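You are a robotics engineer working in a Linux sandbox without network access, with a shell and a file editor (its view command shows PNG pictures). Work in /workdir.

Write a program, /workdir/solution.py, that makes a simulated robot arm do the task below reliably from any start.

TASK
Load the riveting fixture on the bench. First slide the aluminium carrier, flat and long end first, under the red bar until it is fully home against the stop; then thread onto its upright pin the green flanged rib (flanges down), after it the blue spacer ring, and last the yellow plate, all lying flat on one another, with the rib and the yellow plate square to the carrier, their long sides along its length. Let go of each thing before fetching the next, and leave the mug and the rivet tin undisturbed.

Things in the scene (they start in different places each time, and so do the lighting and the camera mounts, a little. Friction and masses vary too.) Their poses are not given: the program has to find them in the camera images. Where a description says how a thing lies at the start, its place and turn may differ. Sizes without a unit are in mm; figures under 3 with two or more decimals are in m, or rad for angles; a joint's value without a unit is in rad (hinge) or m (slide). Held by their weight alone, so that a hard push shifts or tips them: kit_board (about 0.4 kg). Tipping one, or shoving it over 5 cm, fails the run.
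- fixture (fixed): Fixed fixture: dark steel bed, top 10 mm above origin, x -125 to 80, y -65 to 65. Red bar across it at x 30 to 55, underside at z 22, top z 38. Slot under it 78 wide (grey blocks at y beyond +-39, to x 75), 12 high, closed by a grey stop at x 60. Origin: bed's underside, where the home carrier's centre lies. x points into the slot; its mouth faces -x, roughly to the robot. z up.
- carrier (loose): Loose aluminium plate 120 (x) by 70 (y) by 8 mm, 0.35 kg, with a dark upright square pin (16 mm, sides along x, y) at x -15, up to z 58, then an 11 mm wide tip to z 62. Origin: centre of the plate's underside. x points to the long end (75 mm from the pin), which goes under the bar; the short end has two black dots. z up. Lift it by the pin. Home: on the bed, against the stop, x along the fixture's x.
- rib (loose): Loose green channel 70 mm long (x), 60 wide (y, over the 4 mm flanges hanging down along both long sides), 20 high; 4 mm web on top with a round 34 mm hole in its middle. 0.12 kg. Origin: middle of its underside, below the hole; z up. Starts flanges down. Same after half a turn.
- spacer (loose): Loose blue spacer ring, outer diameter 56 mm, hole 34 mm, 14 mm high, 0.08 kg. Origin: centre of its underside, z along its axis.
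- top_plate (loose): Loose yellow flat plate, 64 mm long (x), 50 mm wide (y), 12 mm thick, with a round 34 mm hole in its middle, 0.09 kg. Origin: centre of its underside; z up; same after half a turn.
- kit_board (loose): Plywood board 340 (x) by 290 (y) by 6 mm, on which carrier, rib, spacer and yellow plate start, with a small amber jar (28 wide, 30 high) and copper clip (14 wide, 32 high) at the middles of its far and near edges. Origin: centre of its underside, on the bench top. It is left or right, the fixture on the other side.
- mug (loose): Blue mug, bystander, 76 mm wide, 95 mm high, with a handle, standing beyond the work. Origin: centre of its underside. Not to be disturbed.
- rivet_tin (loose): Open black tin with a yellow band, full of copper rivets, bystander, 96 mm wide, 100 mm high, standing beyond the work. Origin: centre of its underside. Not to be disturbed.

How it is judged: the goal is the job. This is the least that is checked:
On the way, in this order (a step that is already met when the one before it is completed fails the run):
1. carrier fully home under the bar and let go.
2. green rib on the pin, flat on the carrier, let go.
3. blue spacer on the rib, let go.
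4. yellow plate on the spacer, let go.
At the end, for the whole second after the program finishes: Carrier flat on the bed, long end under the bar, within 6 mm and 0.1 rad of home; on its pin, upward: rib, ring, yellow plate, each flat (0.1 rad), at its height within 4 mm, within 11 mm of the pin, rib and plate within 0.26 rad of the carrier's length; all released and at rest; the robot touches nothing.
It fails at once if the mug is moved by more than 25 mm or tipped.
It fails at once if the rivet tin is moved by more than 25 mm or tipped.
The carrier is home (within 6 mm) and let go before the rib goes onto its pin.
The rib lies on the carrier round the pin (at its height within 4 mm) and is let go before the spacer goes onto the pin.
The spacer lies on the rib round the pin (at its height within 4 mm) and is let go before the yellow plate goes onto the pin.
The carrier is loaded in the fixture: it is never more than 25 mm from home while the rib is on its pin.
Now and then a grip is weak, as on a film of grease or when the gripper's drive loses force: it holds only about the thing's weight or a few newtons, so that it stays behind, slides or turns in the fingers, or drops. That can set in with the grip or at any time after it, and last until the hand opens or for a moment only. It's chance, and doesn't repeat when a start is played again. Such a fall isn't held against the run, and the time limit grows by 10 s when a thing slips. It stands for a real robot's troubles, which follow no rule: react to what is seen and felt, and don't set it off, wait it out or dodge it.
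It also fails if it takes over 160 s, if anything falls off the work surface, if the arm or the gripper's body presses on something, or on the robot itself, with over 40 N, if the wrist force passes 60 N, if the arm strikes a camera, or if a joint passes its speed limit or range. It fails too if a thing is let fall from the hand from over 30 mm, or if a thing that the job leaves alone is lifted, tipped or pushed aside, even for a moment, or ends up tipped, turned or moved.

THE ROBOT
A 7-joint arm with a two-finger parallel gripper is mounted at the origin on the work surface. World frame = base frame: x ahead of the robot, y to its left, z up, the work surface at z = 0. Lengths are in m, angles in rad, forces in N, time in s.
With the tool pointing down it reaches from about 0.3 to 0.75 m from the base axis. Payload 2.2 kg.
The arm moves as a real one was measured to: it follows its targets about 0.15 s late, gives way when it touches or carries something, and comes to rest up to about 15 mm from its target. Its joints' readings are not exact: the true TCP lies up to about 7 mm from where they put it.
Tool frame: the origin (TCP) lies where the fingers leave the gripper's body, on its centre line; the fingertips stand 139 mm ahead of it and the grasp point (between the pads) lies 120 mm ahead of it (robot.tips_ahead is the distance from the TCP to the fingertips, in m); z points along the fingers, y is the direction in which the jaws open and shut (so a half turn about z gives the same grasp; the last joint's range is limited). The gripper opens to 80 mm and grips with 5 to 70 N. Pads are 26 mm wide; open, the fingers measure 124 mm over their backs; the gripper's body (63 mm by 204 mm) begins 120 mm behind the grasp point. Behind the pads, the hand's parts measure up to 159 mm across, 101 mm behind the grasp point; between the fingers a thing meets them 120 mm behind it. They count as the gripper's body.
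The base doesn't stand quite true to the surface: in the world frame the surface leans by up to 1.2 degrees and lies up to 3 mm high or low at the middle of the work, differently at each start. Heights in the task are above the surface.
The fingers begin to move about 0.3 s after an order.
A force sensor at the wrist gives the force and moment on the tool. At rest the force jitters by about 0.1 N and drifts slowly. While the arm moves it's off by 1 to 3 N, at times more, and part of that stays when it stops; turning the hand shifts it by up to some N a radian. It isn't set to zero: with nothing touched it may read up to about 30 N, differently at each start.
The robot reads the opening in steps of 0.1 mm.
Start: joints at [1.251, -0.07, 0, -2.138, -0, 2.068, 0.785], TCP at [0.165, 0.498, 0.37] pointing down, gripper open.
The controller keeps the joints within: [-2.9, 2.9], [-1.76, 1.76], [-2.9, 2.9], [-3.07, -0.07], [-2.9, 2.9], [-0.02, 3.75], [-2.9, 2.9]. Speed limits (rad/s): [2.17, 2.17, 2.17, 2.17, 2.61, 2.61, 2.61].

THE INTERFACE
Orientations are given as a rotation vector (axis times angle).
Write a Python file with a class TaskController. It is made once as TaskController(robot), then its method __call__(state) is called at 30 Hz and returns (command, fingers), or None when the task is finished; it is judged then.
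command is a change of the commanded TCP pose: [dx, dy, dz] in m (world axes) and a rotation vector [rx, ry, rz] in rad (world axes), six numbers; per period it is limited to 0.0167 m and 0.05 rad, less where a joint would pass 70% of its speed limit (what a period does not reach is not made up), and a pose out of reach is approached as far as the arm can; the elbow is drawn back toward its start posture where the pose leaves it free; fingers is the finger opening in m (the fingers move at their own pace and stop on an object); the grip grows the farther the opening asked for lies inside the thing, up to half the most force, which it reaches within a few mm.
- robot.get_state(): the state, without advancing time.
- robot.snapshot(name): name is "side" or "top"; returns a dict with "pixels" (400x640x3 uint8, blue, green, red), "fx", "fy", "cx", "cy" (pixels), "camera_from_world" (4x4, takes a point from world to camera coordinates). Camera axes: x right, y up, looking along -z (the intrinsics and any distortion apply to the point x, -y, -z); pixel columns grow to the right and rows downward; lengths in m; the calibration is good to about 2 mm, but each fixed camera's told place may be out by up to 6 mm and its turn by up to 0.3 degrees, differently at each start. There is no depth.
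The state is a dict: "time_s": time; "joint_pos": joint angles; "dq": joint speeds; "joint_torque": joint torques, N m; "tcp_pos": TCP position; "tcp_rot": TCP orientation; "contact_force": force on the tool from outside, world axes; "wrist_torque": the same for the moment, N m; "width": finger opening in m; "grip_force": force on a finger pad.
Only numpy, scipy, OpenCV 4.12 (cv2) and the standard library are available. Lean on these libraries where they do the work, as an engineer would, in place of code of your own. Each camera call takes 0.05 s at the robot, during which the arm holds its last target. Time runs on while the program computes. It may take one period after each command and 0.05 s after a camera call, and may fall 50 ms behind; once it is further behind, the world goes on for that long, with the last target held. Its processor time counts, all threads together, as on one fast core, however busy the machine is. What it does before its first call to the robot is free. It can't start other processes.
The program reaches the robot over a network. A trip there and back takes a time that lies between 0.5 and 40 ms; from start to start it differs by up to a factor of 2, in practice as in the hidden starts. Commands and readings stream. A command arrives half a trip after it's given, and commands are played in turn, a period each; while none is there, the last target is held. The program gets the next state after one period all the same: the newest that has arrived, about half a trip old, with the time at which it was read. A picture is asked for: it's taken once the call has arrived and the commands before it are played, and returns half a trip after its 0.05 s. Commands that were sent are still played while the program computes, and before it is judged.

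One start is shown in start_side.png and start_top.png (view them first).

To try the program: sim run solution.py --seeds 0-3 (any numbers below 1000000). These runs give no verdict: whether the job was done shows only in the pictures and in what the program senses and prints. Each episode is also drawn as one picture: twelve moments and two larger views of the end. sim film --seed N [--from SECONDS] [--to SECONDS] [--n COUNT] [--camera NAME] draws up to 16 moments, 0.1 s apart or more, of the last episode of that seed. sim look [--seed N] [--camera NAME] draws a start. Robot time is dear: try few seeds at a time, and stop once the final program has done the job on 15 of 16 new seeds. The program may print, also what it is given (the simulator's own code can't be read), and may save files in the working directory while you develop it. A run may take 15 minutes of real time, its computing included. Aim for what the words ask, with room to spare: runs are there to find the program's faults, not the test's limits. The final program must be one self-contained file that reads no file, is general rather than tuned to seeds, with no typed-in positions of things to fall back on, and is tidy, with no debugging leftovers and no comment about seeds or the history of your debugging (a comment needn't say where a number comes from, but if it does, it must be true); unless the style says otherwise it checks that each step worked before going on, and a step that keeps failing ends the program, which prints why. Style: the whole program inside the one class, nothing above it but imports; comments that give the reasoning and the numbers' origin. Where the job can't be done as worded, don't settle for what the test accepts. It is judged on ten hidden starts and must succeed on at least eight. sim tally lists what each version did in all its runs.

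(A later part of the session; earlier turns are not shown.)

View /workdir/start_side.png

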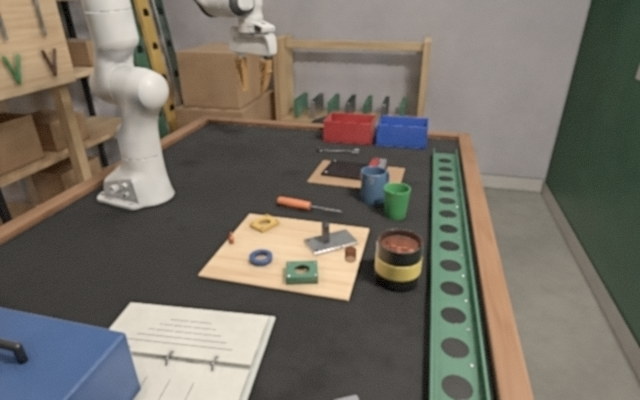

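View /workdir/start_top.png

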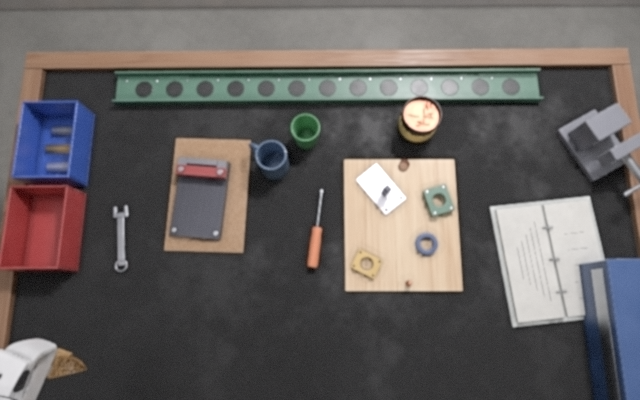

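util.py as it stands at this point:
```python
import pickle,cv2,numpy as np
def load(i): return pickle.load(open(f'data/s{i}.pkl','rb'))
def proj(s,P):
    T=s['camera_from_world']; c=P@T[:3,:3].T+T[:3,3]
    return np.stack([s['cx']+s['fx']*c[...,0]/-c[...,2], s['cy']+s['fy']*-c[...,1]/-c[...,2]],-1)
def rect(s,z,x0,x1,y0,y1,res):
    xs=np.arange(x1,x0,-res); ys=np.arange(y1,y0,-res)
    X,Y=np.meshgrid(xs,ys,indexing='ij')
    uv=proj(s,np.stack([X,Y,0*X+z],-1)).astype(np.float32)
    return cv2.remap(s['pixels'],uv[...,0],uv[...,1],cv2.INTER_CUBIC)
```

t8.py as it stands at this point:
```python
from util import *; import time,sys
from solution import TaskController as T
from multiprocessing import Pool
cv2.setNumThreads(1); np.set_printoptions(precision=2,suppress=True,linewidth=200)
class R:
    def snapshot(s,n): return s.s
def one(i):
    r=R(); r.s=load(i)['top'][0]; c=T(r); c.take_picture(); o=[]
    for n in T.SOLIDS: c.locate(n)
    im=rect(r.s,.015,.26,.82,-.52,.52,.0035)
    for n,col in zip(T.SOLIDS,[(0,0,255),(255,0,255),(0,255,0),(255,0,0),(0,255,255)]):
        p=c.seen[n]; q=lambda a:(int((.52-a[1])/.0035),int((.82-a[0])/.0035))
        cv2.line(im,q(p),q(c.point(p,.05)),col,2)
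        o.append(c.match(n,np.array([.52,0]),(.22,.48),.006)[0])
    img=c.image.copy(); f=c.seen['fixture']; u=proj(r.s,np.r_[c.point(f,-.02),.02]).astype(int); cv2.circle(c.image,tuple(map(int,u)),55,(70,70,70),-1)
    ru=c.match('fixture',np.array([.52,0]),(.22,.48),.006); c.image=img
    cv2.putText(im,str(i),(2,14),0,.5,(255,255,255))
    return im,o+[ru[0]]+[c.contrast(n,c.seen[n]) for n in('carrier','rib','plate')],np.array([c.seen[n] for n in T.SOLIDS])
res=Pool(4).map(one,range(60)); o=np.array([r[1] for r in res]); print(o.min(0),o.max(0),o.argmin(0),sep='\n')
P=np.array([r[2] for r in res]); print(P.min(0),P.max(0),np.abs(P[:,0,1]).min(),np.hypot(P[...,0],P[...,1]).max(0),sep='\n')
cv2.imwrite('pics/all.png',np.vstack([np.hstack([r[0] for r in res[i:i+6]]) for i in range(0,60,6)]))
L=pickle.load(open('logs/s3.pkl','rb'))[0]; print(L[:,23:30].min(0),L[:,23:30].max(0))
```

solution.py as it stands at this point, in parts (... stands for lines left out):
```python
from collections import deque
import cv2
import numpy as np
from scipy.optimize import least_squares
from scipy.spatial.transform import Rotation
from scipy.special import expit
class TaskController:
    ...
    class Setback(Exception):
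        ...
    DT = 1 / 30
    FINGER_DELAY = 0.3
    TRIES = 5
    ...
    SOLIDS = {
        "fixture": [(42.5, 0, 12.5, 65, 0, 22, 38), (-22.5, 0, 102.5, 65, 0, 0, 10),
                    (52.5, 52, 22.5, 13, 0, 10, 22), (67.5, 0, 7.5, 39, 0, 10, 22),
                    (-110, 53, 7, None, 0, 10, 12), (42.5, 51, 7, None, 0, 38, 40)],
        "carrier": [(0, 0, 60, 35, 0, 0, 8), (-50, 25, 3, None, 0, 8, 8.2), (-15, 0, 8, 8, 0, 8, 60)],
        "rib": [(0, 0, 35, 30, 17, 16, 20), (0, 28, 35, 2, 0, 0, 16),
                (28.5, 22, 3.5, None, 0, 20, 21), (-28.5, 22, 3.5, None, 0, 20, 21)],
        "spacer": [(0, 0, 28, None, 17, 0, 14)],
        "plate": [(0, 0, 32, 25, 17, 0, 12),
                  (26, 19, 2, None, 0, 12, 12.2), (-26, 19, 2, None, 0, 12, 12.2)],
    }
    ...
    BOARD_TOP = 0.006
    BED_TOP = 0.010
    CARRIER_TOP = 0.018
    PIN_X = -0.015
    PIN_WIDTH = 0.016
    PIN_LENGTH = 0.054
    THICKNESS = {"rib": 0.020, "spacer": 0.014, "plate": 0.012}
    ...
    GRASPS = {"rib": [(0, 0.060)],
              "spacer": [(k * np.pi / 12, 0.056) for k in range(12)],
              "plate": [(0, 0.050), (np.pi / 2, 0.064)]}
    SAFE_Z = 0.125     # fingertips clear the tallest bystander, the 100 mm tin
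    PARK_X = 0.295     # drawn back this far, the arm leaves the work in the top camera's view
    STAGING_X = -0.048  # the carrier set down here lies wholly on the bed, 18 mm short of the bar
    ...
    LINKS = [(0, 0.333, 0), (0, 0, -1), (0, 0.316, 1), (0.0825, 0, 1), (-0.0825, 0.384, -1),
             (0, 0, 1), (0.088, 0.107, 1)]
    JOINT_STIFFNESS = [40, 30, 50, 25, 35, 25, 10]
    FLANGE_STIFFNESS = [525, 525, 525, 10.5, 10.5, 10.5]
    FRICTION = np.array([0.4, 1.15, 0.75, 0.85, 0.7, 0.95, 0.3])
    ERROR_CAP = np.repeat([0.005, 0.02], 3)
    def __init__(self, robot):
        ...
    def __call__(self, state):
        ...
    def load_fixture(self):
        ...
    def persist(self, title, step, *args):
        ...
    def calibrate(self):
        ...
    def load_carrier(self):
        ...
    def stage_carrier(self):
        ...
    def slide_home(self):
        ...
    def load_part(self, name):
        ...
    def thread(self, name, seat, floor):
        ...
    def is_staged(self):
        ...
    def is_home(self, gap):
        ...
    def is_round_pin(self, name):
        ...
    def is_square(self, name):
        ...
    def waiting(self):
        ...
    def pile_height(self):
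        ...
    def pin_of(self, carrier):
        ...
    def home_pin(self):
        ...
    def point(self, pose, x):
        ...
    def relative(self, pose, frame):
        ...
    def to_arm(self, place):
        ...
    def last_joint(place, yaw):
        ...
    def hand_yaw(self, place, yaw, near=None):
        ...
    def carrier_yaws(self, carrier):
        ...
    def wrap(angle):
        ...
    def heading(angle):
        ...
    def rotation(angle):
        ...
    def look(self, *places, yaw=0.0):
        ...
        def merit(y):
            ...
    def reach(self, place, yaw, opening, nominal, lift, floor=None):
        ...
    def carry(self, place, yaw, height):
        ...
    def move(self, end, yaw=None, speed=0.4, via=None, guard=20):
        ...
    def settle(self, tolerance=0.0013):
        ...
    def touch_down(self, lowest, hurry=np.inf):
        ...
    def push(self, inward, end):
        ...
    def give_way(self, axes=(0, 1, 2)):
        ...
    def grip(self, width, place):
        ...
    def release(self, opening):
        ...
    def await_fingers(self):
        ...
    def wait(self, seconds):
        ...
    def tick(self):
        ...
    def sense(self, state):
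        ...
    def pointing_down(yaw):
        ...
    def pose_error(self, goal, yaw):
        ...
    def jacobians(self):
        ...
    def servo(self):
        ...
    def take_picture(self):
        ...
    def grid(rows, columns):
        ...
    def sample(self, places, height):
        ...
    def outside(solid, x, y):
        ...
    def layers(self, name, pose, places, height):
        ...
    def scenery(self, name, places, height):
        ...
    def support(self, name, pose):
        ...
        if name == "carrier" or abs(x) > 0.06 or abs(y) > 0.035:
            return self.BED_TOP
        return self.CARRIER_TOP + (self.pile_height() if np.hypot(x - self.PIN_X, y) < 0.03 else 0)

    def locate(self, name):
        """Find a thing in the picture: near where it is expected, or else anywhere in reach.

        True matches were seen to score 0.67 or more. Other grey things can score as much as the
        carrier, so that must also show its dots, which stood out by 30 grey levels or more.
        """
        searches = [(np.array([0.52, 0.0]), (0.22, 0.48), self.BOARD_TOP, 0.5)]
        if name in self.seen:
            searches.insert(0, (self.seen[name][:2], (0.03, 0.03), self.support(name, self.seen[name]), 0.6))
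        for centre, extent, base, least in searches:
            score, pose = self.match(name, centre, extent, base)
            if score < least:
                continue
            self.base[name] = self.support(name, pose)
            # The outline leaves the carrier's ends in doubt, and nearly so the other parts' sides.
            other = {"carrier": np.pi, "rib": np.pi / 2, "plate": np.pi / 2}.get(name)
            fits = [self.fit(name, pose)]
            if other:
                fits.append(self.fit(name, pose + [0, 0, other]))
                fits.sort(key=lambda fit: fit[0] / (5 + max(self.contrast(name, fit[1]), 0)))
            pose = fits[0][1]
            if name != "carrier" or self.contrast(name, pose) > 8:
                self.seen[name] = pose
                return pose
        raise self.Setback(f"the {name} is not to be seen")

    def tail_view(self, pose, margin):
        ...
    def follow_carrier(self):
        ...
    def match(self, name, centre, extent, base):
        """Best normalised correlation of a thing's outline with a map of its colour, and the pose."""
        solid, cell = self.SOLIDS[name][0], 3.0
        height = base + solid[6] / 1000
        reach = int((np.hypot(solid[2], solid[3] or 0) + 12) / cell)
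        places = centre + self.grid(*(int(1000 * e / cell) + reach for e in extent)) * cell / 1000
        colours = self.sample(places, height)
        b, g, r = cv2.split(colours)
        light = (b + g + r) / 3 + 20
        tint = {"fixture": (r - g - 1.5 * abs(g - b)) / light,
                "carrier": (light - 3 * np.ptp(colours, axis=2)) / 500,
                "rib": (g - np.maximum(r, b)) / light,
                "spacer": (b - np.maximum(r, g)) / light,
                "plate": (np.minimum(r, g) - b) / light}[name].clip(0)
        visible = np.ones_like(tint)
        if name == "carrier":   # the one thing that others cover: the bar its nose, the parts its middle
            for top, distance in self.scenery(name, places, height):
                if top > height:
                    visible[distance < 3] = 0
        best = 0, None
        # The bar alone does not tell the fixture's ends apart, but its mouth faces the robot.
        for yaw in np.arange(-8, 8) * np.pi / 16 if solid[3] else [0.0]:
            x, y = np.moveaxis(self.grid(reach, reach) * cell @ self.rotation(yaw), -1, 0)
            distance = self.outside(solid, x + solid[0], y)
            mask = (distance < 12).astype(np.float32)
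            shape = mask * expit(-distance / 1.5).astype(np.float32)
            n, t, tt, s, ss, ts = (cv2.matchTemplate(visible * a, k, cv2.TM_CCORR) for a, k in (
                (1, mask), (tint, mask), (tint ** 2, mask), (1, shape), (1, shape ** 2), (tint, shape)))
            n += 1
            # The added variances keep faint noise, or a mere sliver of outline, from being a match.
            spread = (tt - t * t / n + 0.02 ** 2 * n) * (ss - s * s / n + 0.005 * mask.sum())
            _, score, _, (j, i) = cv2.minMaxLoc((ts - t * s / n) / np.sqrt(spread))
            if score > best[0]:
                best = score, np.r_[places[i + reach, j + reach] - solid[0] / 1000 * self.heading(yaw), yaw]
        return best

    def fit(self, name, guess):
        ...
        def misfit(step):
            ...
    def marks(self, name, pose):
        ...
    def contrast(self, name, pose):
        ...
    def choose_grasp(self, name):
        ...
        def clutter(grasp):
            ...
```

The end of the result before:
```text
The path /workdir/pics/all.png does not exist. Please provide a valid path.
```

```bash
cd /workdir; cat > t9.py <<'E'
from util import *
from solution import TaskController as T
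class R:
    def snapshot(s,n): return s.s
bad=[]
for i in range(20,60):
    r=R(); r.s=load(i)['top'][0]; c=T(r); c.take_picture()
    sc=[c.match(n,np.array([.52,0]),(.22,.48),.006)[0] for n in T.SOLIDS]
    if min(sc)<.67: print(i,np.round(sc,2)); bad.append(cv2.resize(r.s['pixels'][60:340,90:550],None,fx=2,fy=2))
bad+=[bad[0]*0]*(len(bad)%2)
cv2.imwrite('pics/all.png',np.vstack([np.hstack(bad[i:i+2]) for i in range(0,len(bad),2)]))
E
python3 t9.py
```

View /workdir/pics/all.png

```text
20 [0.76 0.87 0.48 0.84 0.78]
34 [0.76 0.93 0.62 0.5  0.76]
35 [0.75 0.89 0.76 0.63 0.76]
40 [0.8  0.91 0.8  0.67 0.77]
41 [0.74 0.87 0.54 0.66 0.77]
42 [0.75 0.88 0.79 0.58 0.69]
44 [0.74 0.88 0.67 0.82 0.76]
58 [0.75 0.92 0.74 0.6  0.62]
```

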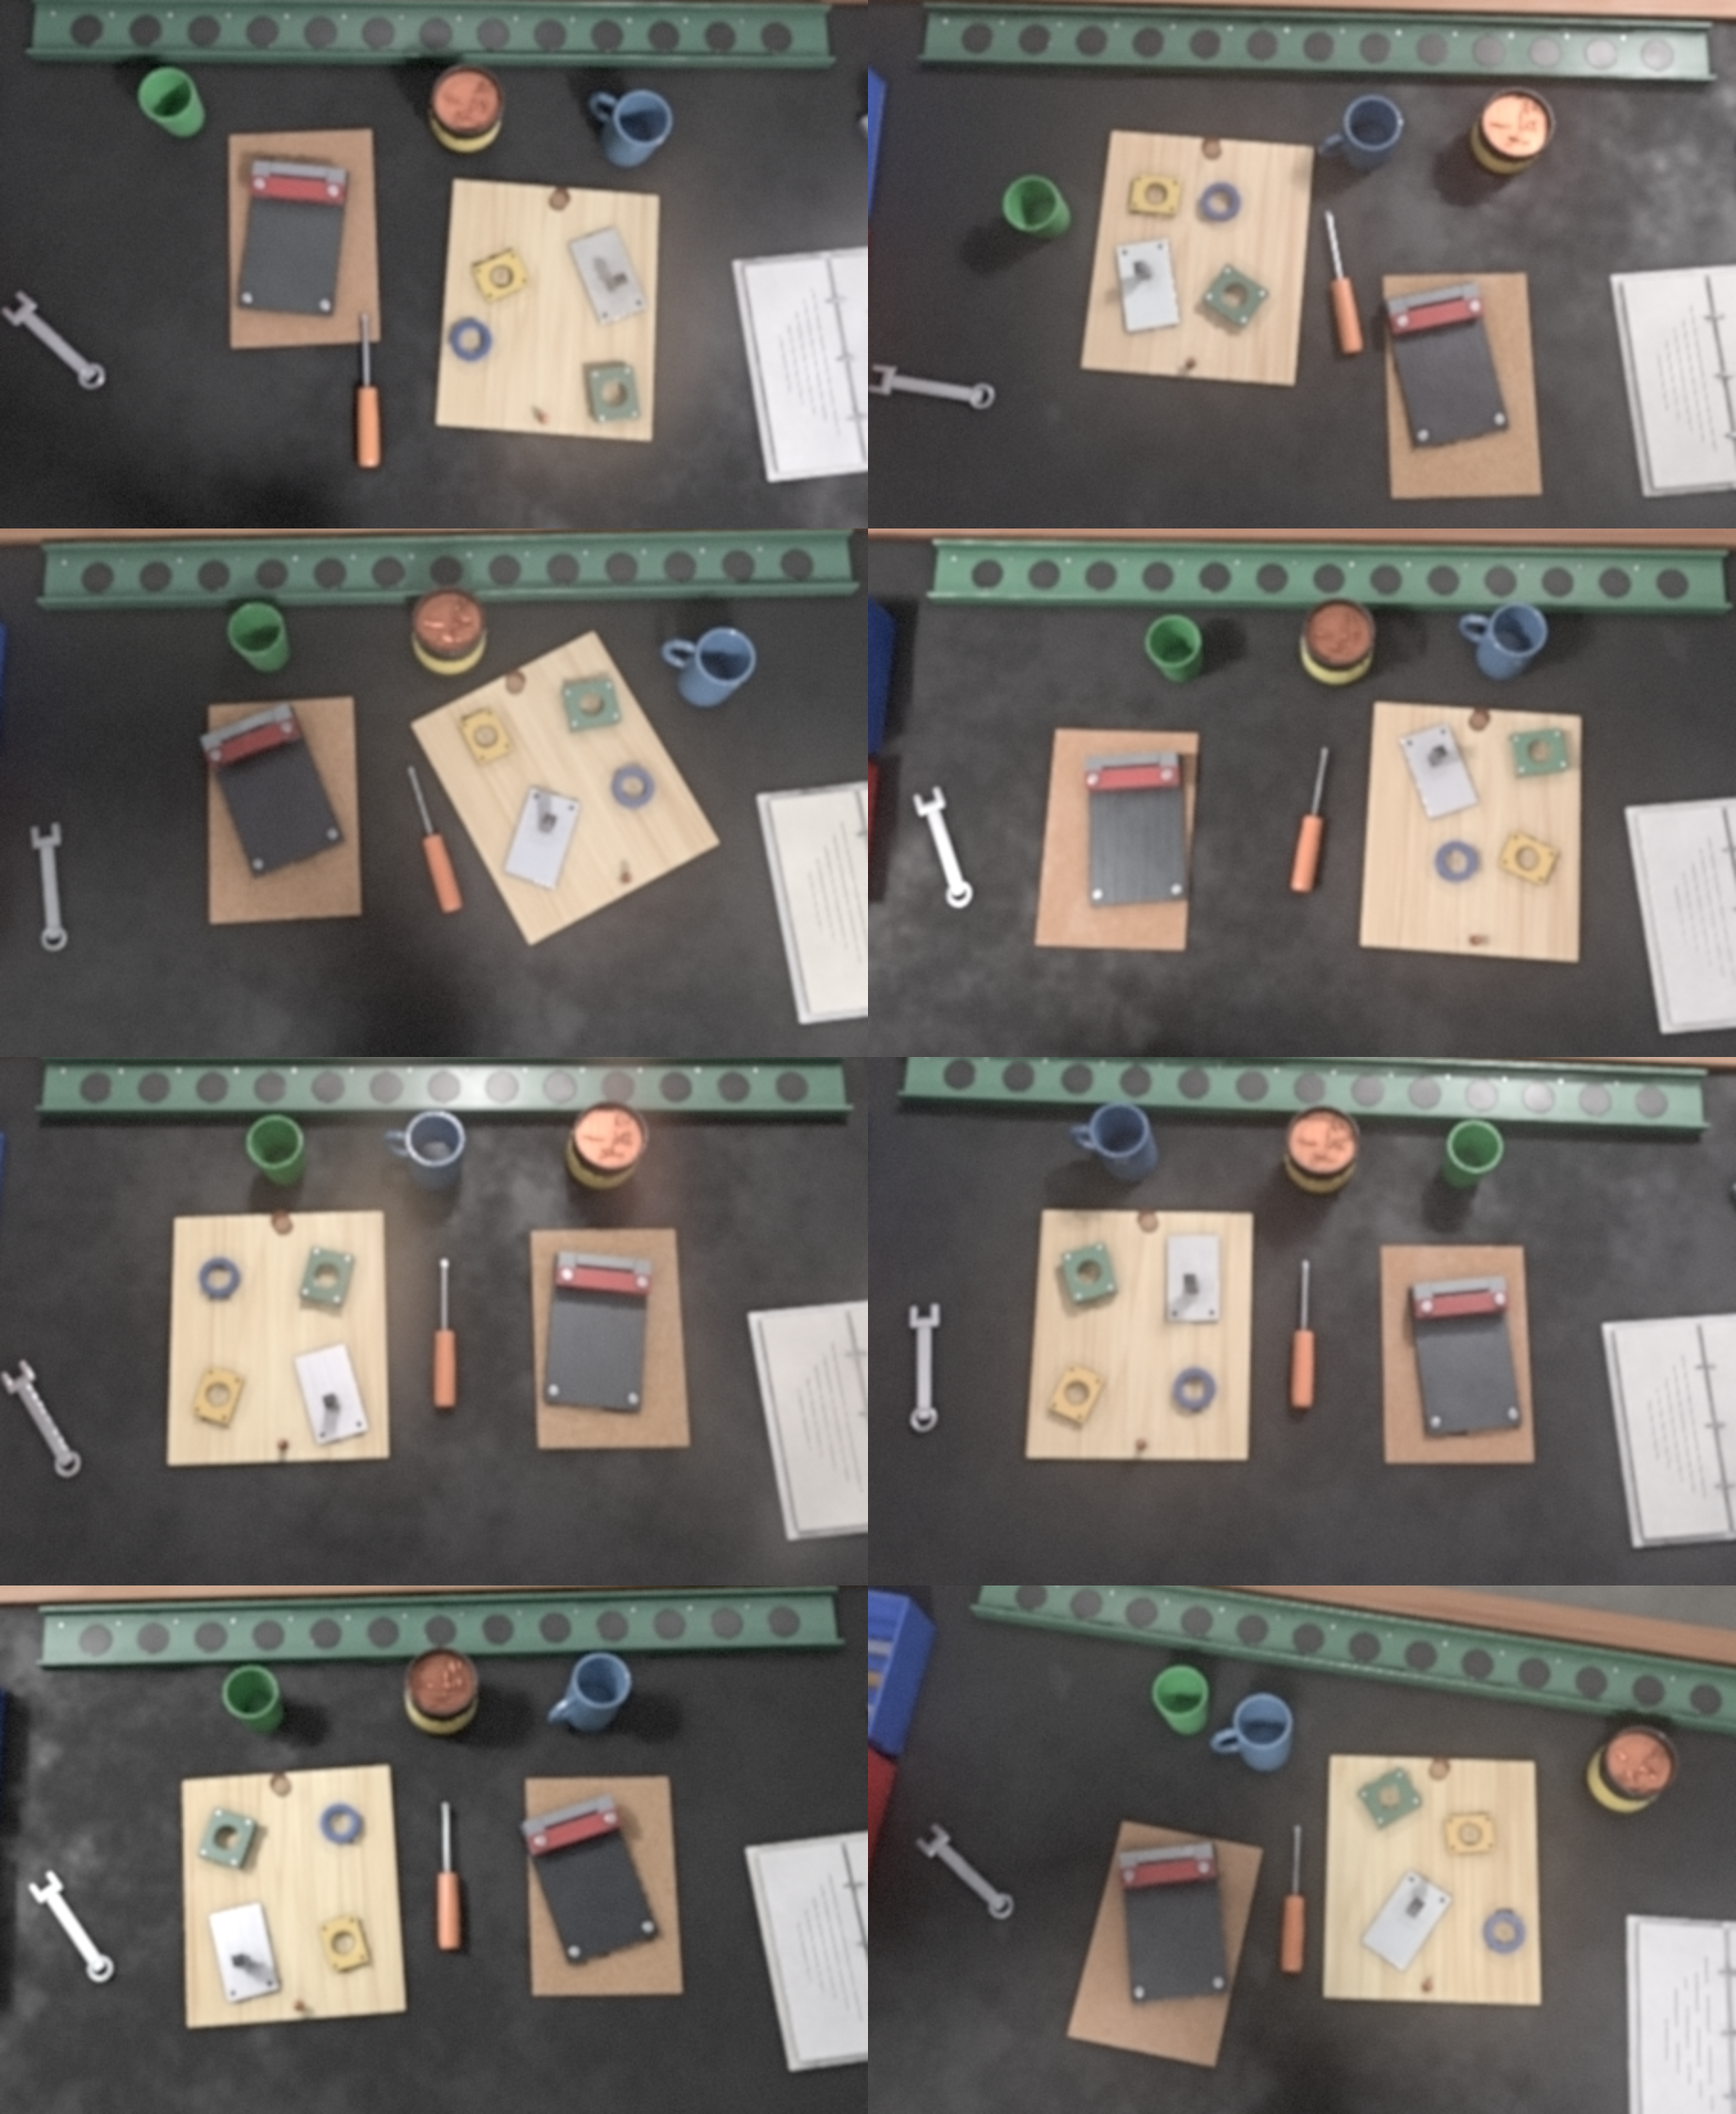

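```bash
cd /workdir; python3 - <<'E'
s=open('solution.py').read()
s=s.replace('''(np.minimum(r, g) - b) / light}[name].clip(0)''','''(np.minimum(r, g) - b) / light}[name].clip(self.LO,self.HI)''').replace("0.02 ** 2 * n","self.VF ** 2 * n")
s=s.replace("            _, score, _, (j, i) = cv2.minMaxLoc((ts - t * s / n) / np.sqrt(spread))\n","            M=(ts - t * s / n) / np.sqrt(spread); self.M=np.maximum(self.M,M); self.pl=places[reach:-reach,reach:-reach]\n            _, score, _, (j, i) = cv2.minMaxLoc(M)\n").replace("        best = 0, None\n","        best = 0, None; self.M=0\n")
s=s.replace("    TRIES = 5\n","    TRIES = 5; LO=0; HI=9; VF=.02\n")
open('soltest.py','w').write(s)
E
cat > t10.py <<'E'
from util import *; import sys
from soltest import TaskController as T
from multiprocessing import Pool
cv2.setNumThreads(1); np.set_printoptions(precision=2,suppress=True,linewidth=200)
class R:
    def snapshot(s,n): return s.s
def ev(a):
    n,lo,hi,vf=a; o=[]
    for i in range(60):
        r=R(); r.s=load(i)['top'][0]; c=T(r); c.take_picture(); c.LO,c.HI,c.VF=lo,hi,vf
        sc,p=c.match(n,np.array([.52,0]),(.22,.48),.006); q=c.point(p,.0425*(n=='fixture'))
        M=c.M.copy(); M[np.linalg.norm(c.pl-q,axis=2)<.08]=0; k=np.unravel_index(M.argmax(),M.shape); o.append([sc,M.max(),*c.pl[k]])
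    o=np.array(o); d=o[:,0]-o[:,1]; k=d.argmin()
    return f'{a} min true {o[:,0].min():.2f} max runner {o[:,1].max():.2f} min margin {d.min():.2f} seed {k} at {o[k,2:]}'
for r in Pool(4).imap(ev,eval(sys.argv[1])): print(r,flush=True)
E
OMP_NUM_THREADS=1 python3 t10.py "[(n,lo,9,vf) for n in('rib','spacer') for lo in(0,-.04,-.08,-.15) for vf in (.01,.025)]+[('plate',lo,9,vf) for lo in (0,.15) for vf in (.01,.025)]+[('fixture',lo,9,vf) for lo in (0,.1) for vf in (.02,.06,.12)]"
```

```text
('rib', 0, 9, 0.01) min true 0.64 max runner 0.62 min margin 0.06 seed 34 at [0.63 0.38]
('rib', 0, 9, 0.025) min true 0.42 max runner 0.58 min margin 0.12 seed 34 at [0.51 0.1 ]
('rib', -0.04, 9, 0.01) min true 0.85 max runner 0.62 min margin 0.23 seed 34 at [0.63 0.38]
('rib', -0.04, 9, 0.025) min true 0.71 max runner 0.61 min margin 0.13 seed 34 at [0.63 0.38]
('rib', -0.08, 9, 0.01) min true 0.84 max runner 0.65 min margin 0.24 seed 19 at [ 0.62 -0.3 ]
('rib', -0.08, 9, 0.025) min true 0.79 max runner 0.61 min margin 0.24 seed 34 at [0.63 0.38]
('rib', -0.15, 9, 0.01) min true 0.84 max runner 0.65 min margin 0.23 seed 48 at [0.45 0.08]
('rib', -0.15, 9, 0.025) min true 0.79 max runner 0.61 min margin 0.26 seed 34 at [0.63 0.38]
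('spacer', 0, 9, 0.01) min true 0.62 max runner 0.59 min margin 0.23 seed 58 at [0.74 0.12]
('spacer', 0, 9, 0.025) min true 0.44 max runner 0.57 min margin 0.18 seed 58 at [0.74 0.12]
('spacer', -0.04, 9, 0.01) min true 0.76 max runner 0.59 min margin 0.28 seed 52 at [ 0.71 -0.39]
('spacer', -0.04, 9, 0.025) min true 0.65 max runner 0.57 min margin 0.26 seed 52 at [ 0.71 -0.39]
('spacer', -0.08, 9, 0.01) min true 0.84 max runner 0.59 min margin 0.31 seed 52 at [ 0.71 -0.39]
('spacer', -0.08, 9, 0.025) min true 0.77 max runner 0.57 min margin 0.30 seed 52 at [ 0.71 -0.39]
('spacer', -0.15, 9, 0.01) min true 0.87 max runner 0.59 min margin 0.32 seed 52 at [ 0.71 -0.39]
('spacer', -0.15, 9, 0.025) min true 0.85 max runner 0.57 min margin 0.32 seed 52 at [ 0.71 -0.39]
('plate', 0, 9, 0.01) min true 0.73 max runner 0.55 min margin 0.21 seed 30 at [ 0.4  -0.27]
('plate', 0, 9, 0.025) min true 0.56 max runner 0.51 min margin 0.13 seed 58 at [0.53 0.12]
('plate', 0.15, 9, 0.01) min true 0.73 max runner 0.40 min margin 0.35 seed 25 at [0.72 0.27]
('plate', 0.15, 9, 0.025) min true 0.56 max runner 0.37 min margin 0.22 seed 58 at [ 0.73 -0.37]
('fixture', 0, 9, 0.02) min true 0.71 max runner 0.70 min margin 0.05 seed 27 at [0.38 0.1 ]
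('fixture', 0, 9, 0.06) min true 0.62 max runner 0.52 min margin 0.13 seed 15 at [ 0.48 -0.02]
('fixture', 0, 9, 0.12) min true 0.45 max runner 0.35 min margin 0.14 seed 15 at [ 0.48 -0.02]
('fixture', 0.1, 9, 0.02) min true 0.67 max runner 0.61 min margin 0.08 seed 27 at [0.37 0.1 ]
('fixture', 0.1, 9, 0.06) min true 0.51 max runner 0.36 min margin 0.22 seed 15 at [ 0.48 -0.02]
('fixture', 0.1, 9, 0.12) min true 0.32 max runner 0.20 min margin 0.16 seed 15 at [ 0.48 -0.02]
```

```bash
cd /workdir; python3 - <<'E'
s=open('solution.py').read()
def rep(a,b):
    global s
    assert s.count(a)==1,(a,s.count(a)); s=s.replace(a,b)
def span(a,b,new):
    global s
    i=s.index(a); j=s.index(b,i); s=s[:i]+new+s[j:]
span('''        tint = {"fixture"''',"        visible =",'''        # Each map is cut off at a level that flattens the various grounds but, as pictures under
        # many lightings showed, keeps the thing's own colour when warm light washes it out.
        tint = {"fixture": np.maximum((r - g - 1.5 * abs(g - b)) / light, 0.07) / 4,
                "carrier": np.maximum(light - 3 * np.ptp(colours, axis=2), 0) / 500,
                "rib": np.maximum((g - np.maximum(r, b)) / light, -0.08),
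                "spacer": np.maximum((b - np.maximum(r, g)) / light, -0.12),
                "plate": np.maximum((np.minimum(r, g) - b) / light, 0.10)}[name]
''')
rep("0.02 ** 2 * n","0.012 ** 2 * n")
rep('''            _, score, _, (j, i) = cv2.minMaxLoc((ts - t * s / n) / np.sqrt(spread))
''','''            scores = (ts - t * s / n) / np.sqrt(spread)
            if solid[4]:   # a hole shows other ground, whereas a cup or mug is coloured inside too
                scores[tint[reach:-reach, reach:-reach] * s > ts] = 0
            _, score, _, (j, i) = cv2.minMaxLoc(scores)
''')
rep('''        True matches were seen to score 0.67 or more. Other grey things can score as much as the
        carrier, so that must also show its dots, which stood out by 30 grey levels or more.
''','''        True matches were seen to score 0.6 or more. Other grey things can score as much, so the
        carrier must also show its dots, which stood out by some 30 grey levels or more.
''')
open('solution.py','w').write(s)
s=s.replace("            _, score, _, (j, i) = cv2.minMaxLoc(scores)\n","            self.M=np.maximum(self.M,scores); self.pl=places[reach:-reach,reach:-reach]\n            _, score, _, (j, i) = cv2.minMaxLoc(scores)\n").replace("        best = 0, None\n","        best = 0, None; self.M=0\n")
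open('soltest.py','w').write(s)
E
OMP_NUM_THREADS=1 python3 t10.py "[(n,0,0,0) for n in T.SOLIDS]"; OMP_NUM_THREADS=1 python3 t8.py
cat >> t7.py <<'E'
for w,n,c in cases():
    if w=='s': print(n,'%.2f %.2f'%(c.match(n,c.seen[n][:2],(.03,.03),c.base[n])[0],c.match(n,np.array([.52,0]),(.22,.48),.006)[0]),end='; ')
E
OMP_NUM_THREADS=1 python3 t7.py | tail -1
```

View /workdir/pics/all.png

```text
('fixture', 0, 0, 0) min true 0.61 max runner 0.49 min margin 0.16 seed 15 at [ 0.48 -0.02]
('carrier', 0, 0, 0) min true 0.80 max runner 0.75 min margin 0.11 seed 14 at [0.5 0.2]
('rib', 0, 0, 0) min true 0.84 max runner 0.62 min margin 0.25 seed 19 at [ 0.62 -0.3 ]
('spacer', 0, 0, 0) min true 0.86 max runner 0.55 min margin 0.35 seed 52 at [ 0.71 -0.39]
('plate', 0, 0, 0) min true 0.71 max runner 0.48 min margin 0.26 seed 19 at [ 0.68 -0.23]
carrier 0.87 0.86; carrier 0.85 0.85; rib 0.77 0.78; spacer 0.80 0.82; carrier 0.86 0.85; carrier 0.81 0.80; rib 0.77 0.76; spacer 0.76 0.78; plate 0.81 0.79; carrier 0.83 0.83; carrier 0.84 0.83; rib 0.83 0.83; spacer 0.76 0.76; plate 0.83 0.81; carrier 0.84 0.83; carrier 0.80 0.81; rib 0.77 0.78; spacer 0.77 0.78; plate 0.85 0.83; carrier 0.85 0.84; carrier 0.81 0.80; rib 0.77 0.77; rib 0.78 0.78; rib 0.77 0.77; spacer 0.73 0.74; plate 0.74 0.75; 
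multiprocessing.pool.RemoteTraceback: 
"""
Traceback (most recent call last):
  File "/workdir/t8.py", line 9, in one
    for n in T.SOLIDS: c.locate(n)
                       ~~~~~~~~^^^
  File "/workdir/solution.py", line 663, in locate
    raise self.Setback(f"the {name} is not to be seen")
solution.TaskController.Setback: the carrier is not to be seen
"""

The above exception was the direct cause of the following exception:

Traceback (most recent call last):
  File "/workdir/t8.py", line 19, in <module>
    res=Pool(4).map(one,range(60)); o=np.array([r[1] for r in res]); print(o.min(0),o.max(0),o.argmin(0),sep='\n')
solution.TaskController.Setback: the carrier is not to be seen
```

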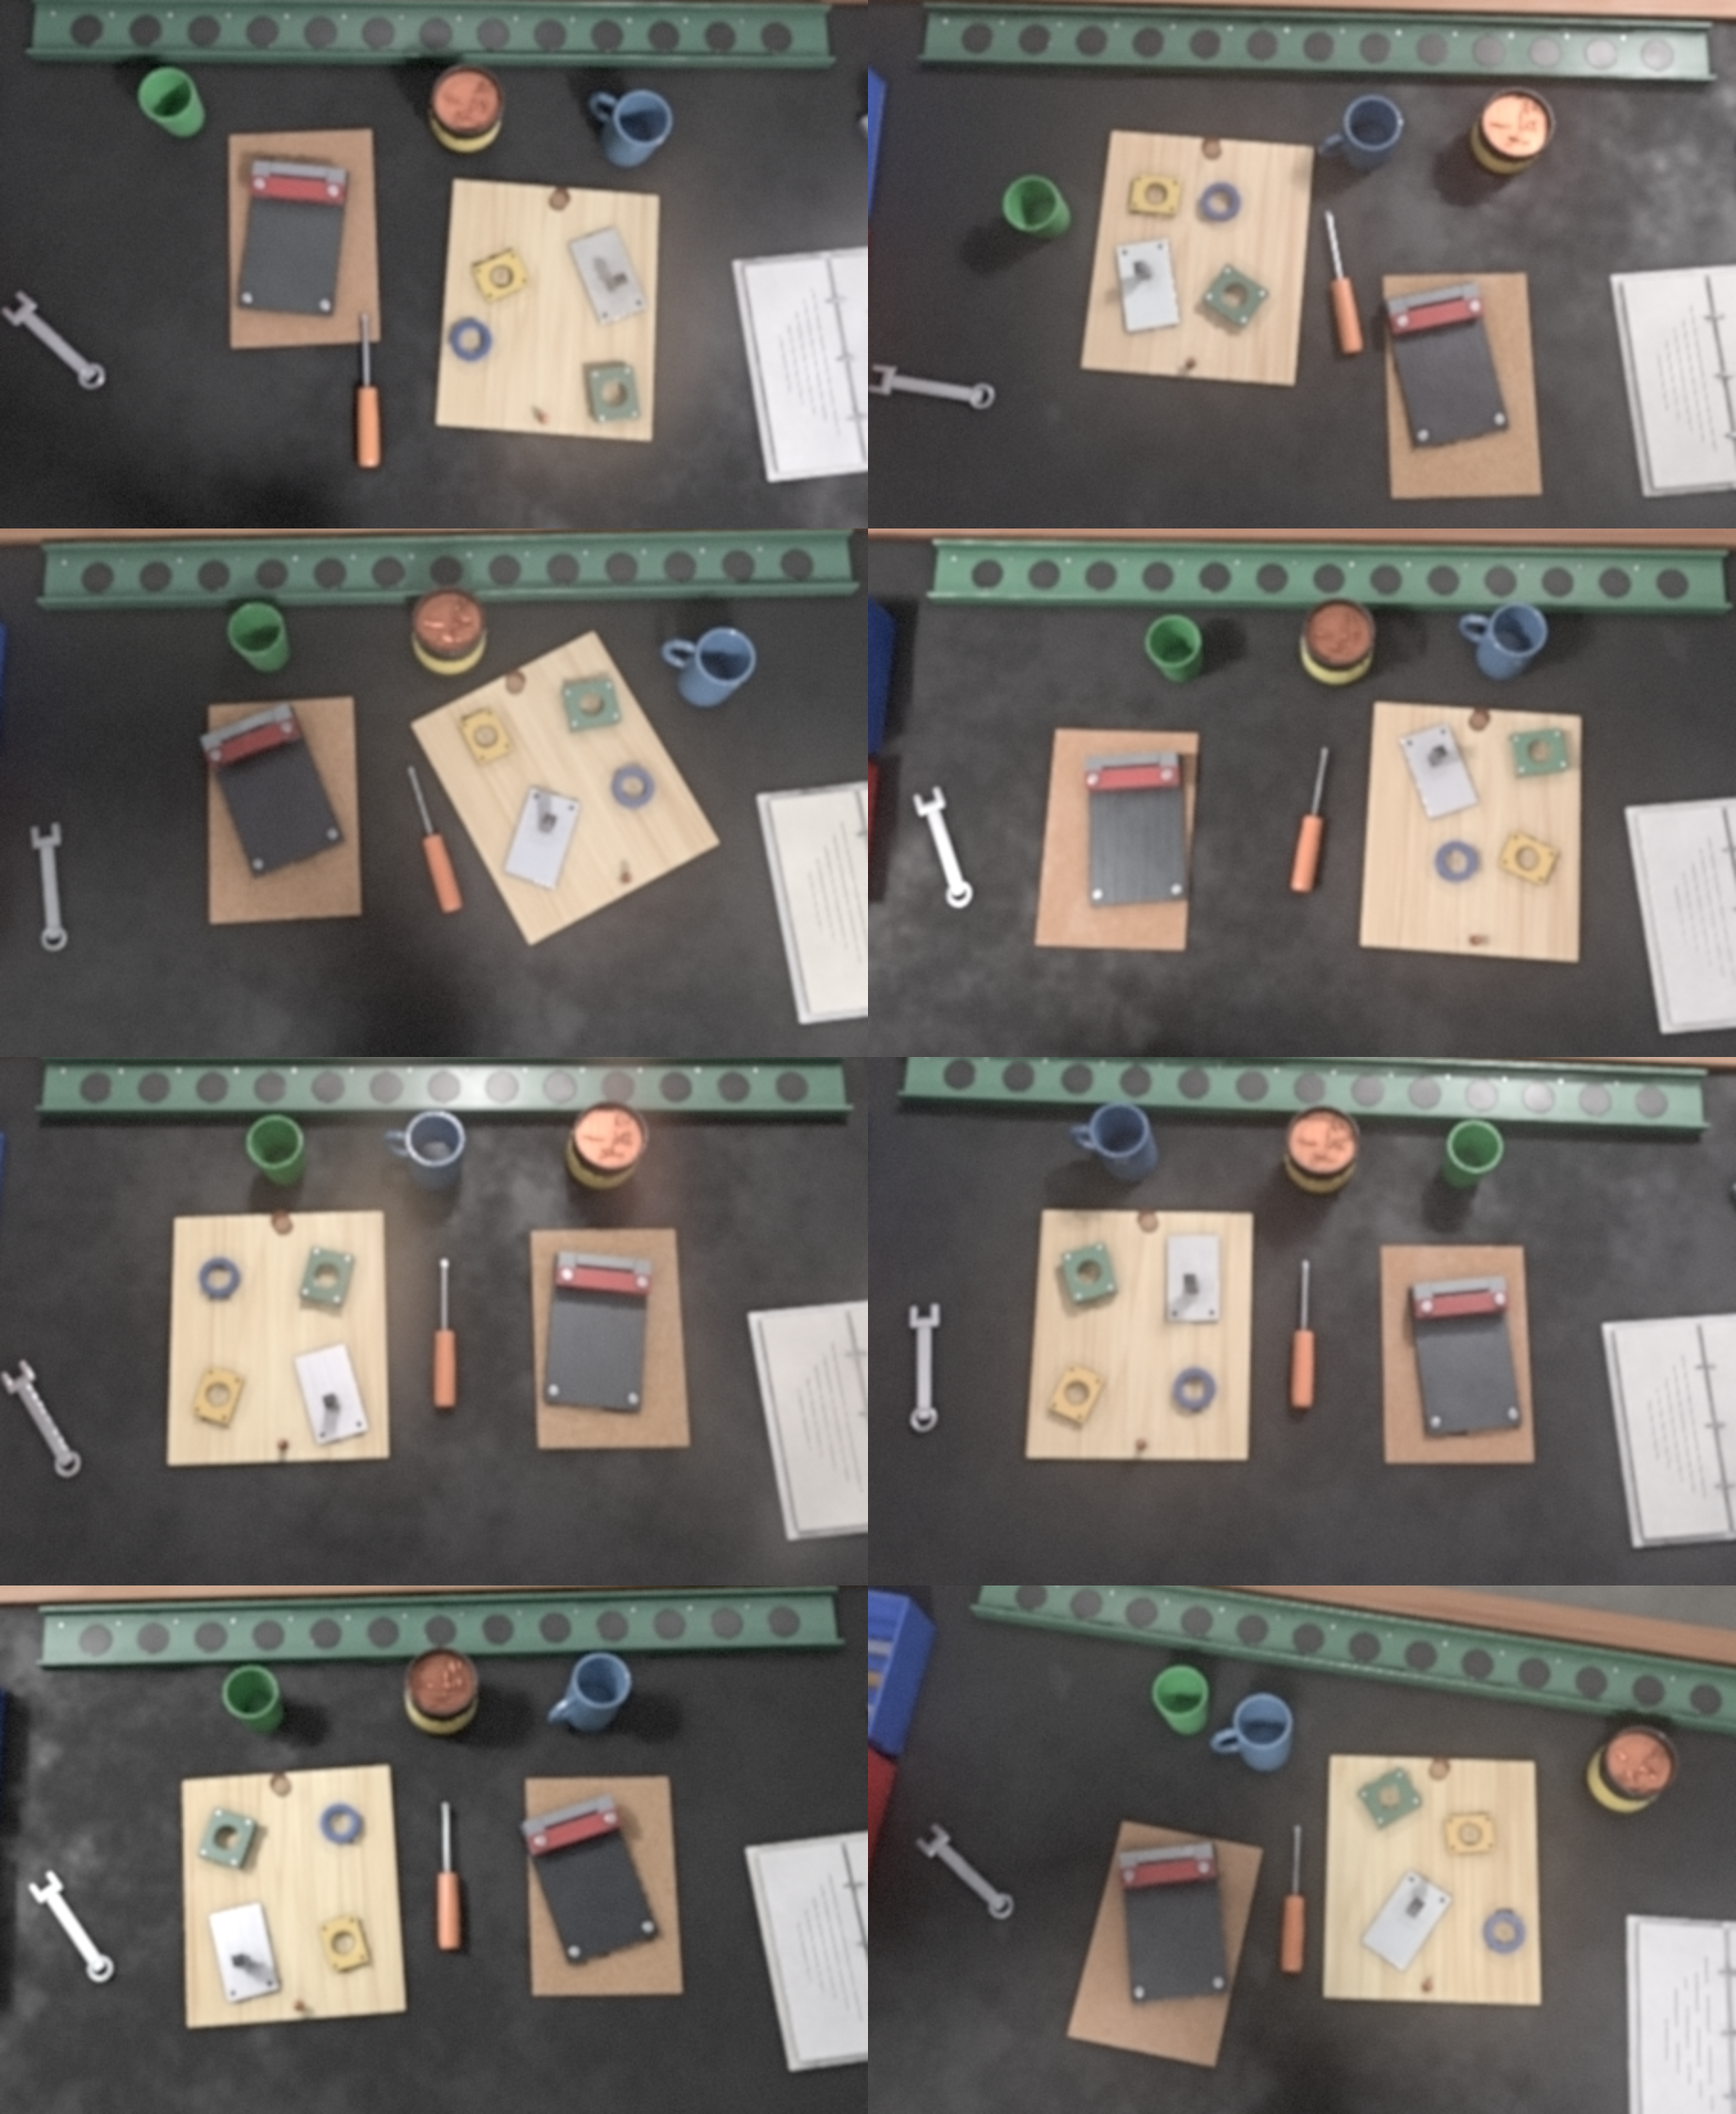

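```bash
cd /workdir; cat > t9.py <<'E'
from util import *
from solution import TaskController as T
class R:
    def snapshot(s,n): return s.s
bad=[]
for i in range(20,60):
    r=R(); r.s=load(i)['top'][0]; c=T(r); c.take_picture(); c.locate('fixture')
    sc,p=c.match('carrier',np.array([.52,0]),(.22,.48),.006); c.base['carrier']=.006
    f=[c.fit('carrier',p+[0,0,a]) for a in(0,np.pi)]; k=[c.contrast('carrier',x[1]) for x in f]
    if max(k)<28:
        print(i,sc,p,f,k); bad.append(cv2.resize(r.s['pixels'][60:340,90:550],None,fx=2,fy=2))
bad+=[bad[0]*0]*(len(bad)%2)
cv2.imwrite('pics/all.png',np.vstack([np.hstack(bad[i:i+2]) for i in range(0,len(bad),2)]))
E
python3 t9.py
```

View /workdir/pics/all.png

```text
39 0.8659440875053406 [ 0.562     -0.261     -0.9817477] [(np.float64(2.711986231544139), array([ 0.563665  , -0.26092705, -0.96908827])), (np.float64(1.9438826120269603), array([ 0.56355268, -0.26078394,  2.17186497]))] [np.float32(-0.0), np.float32(-0.1109314)]
```

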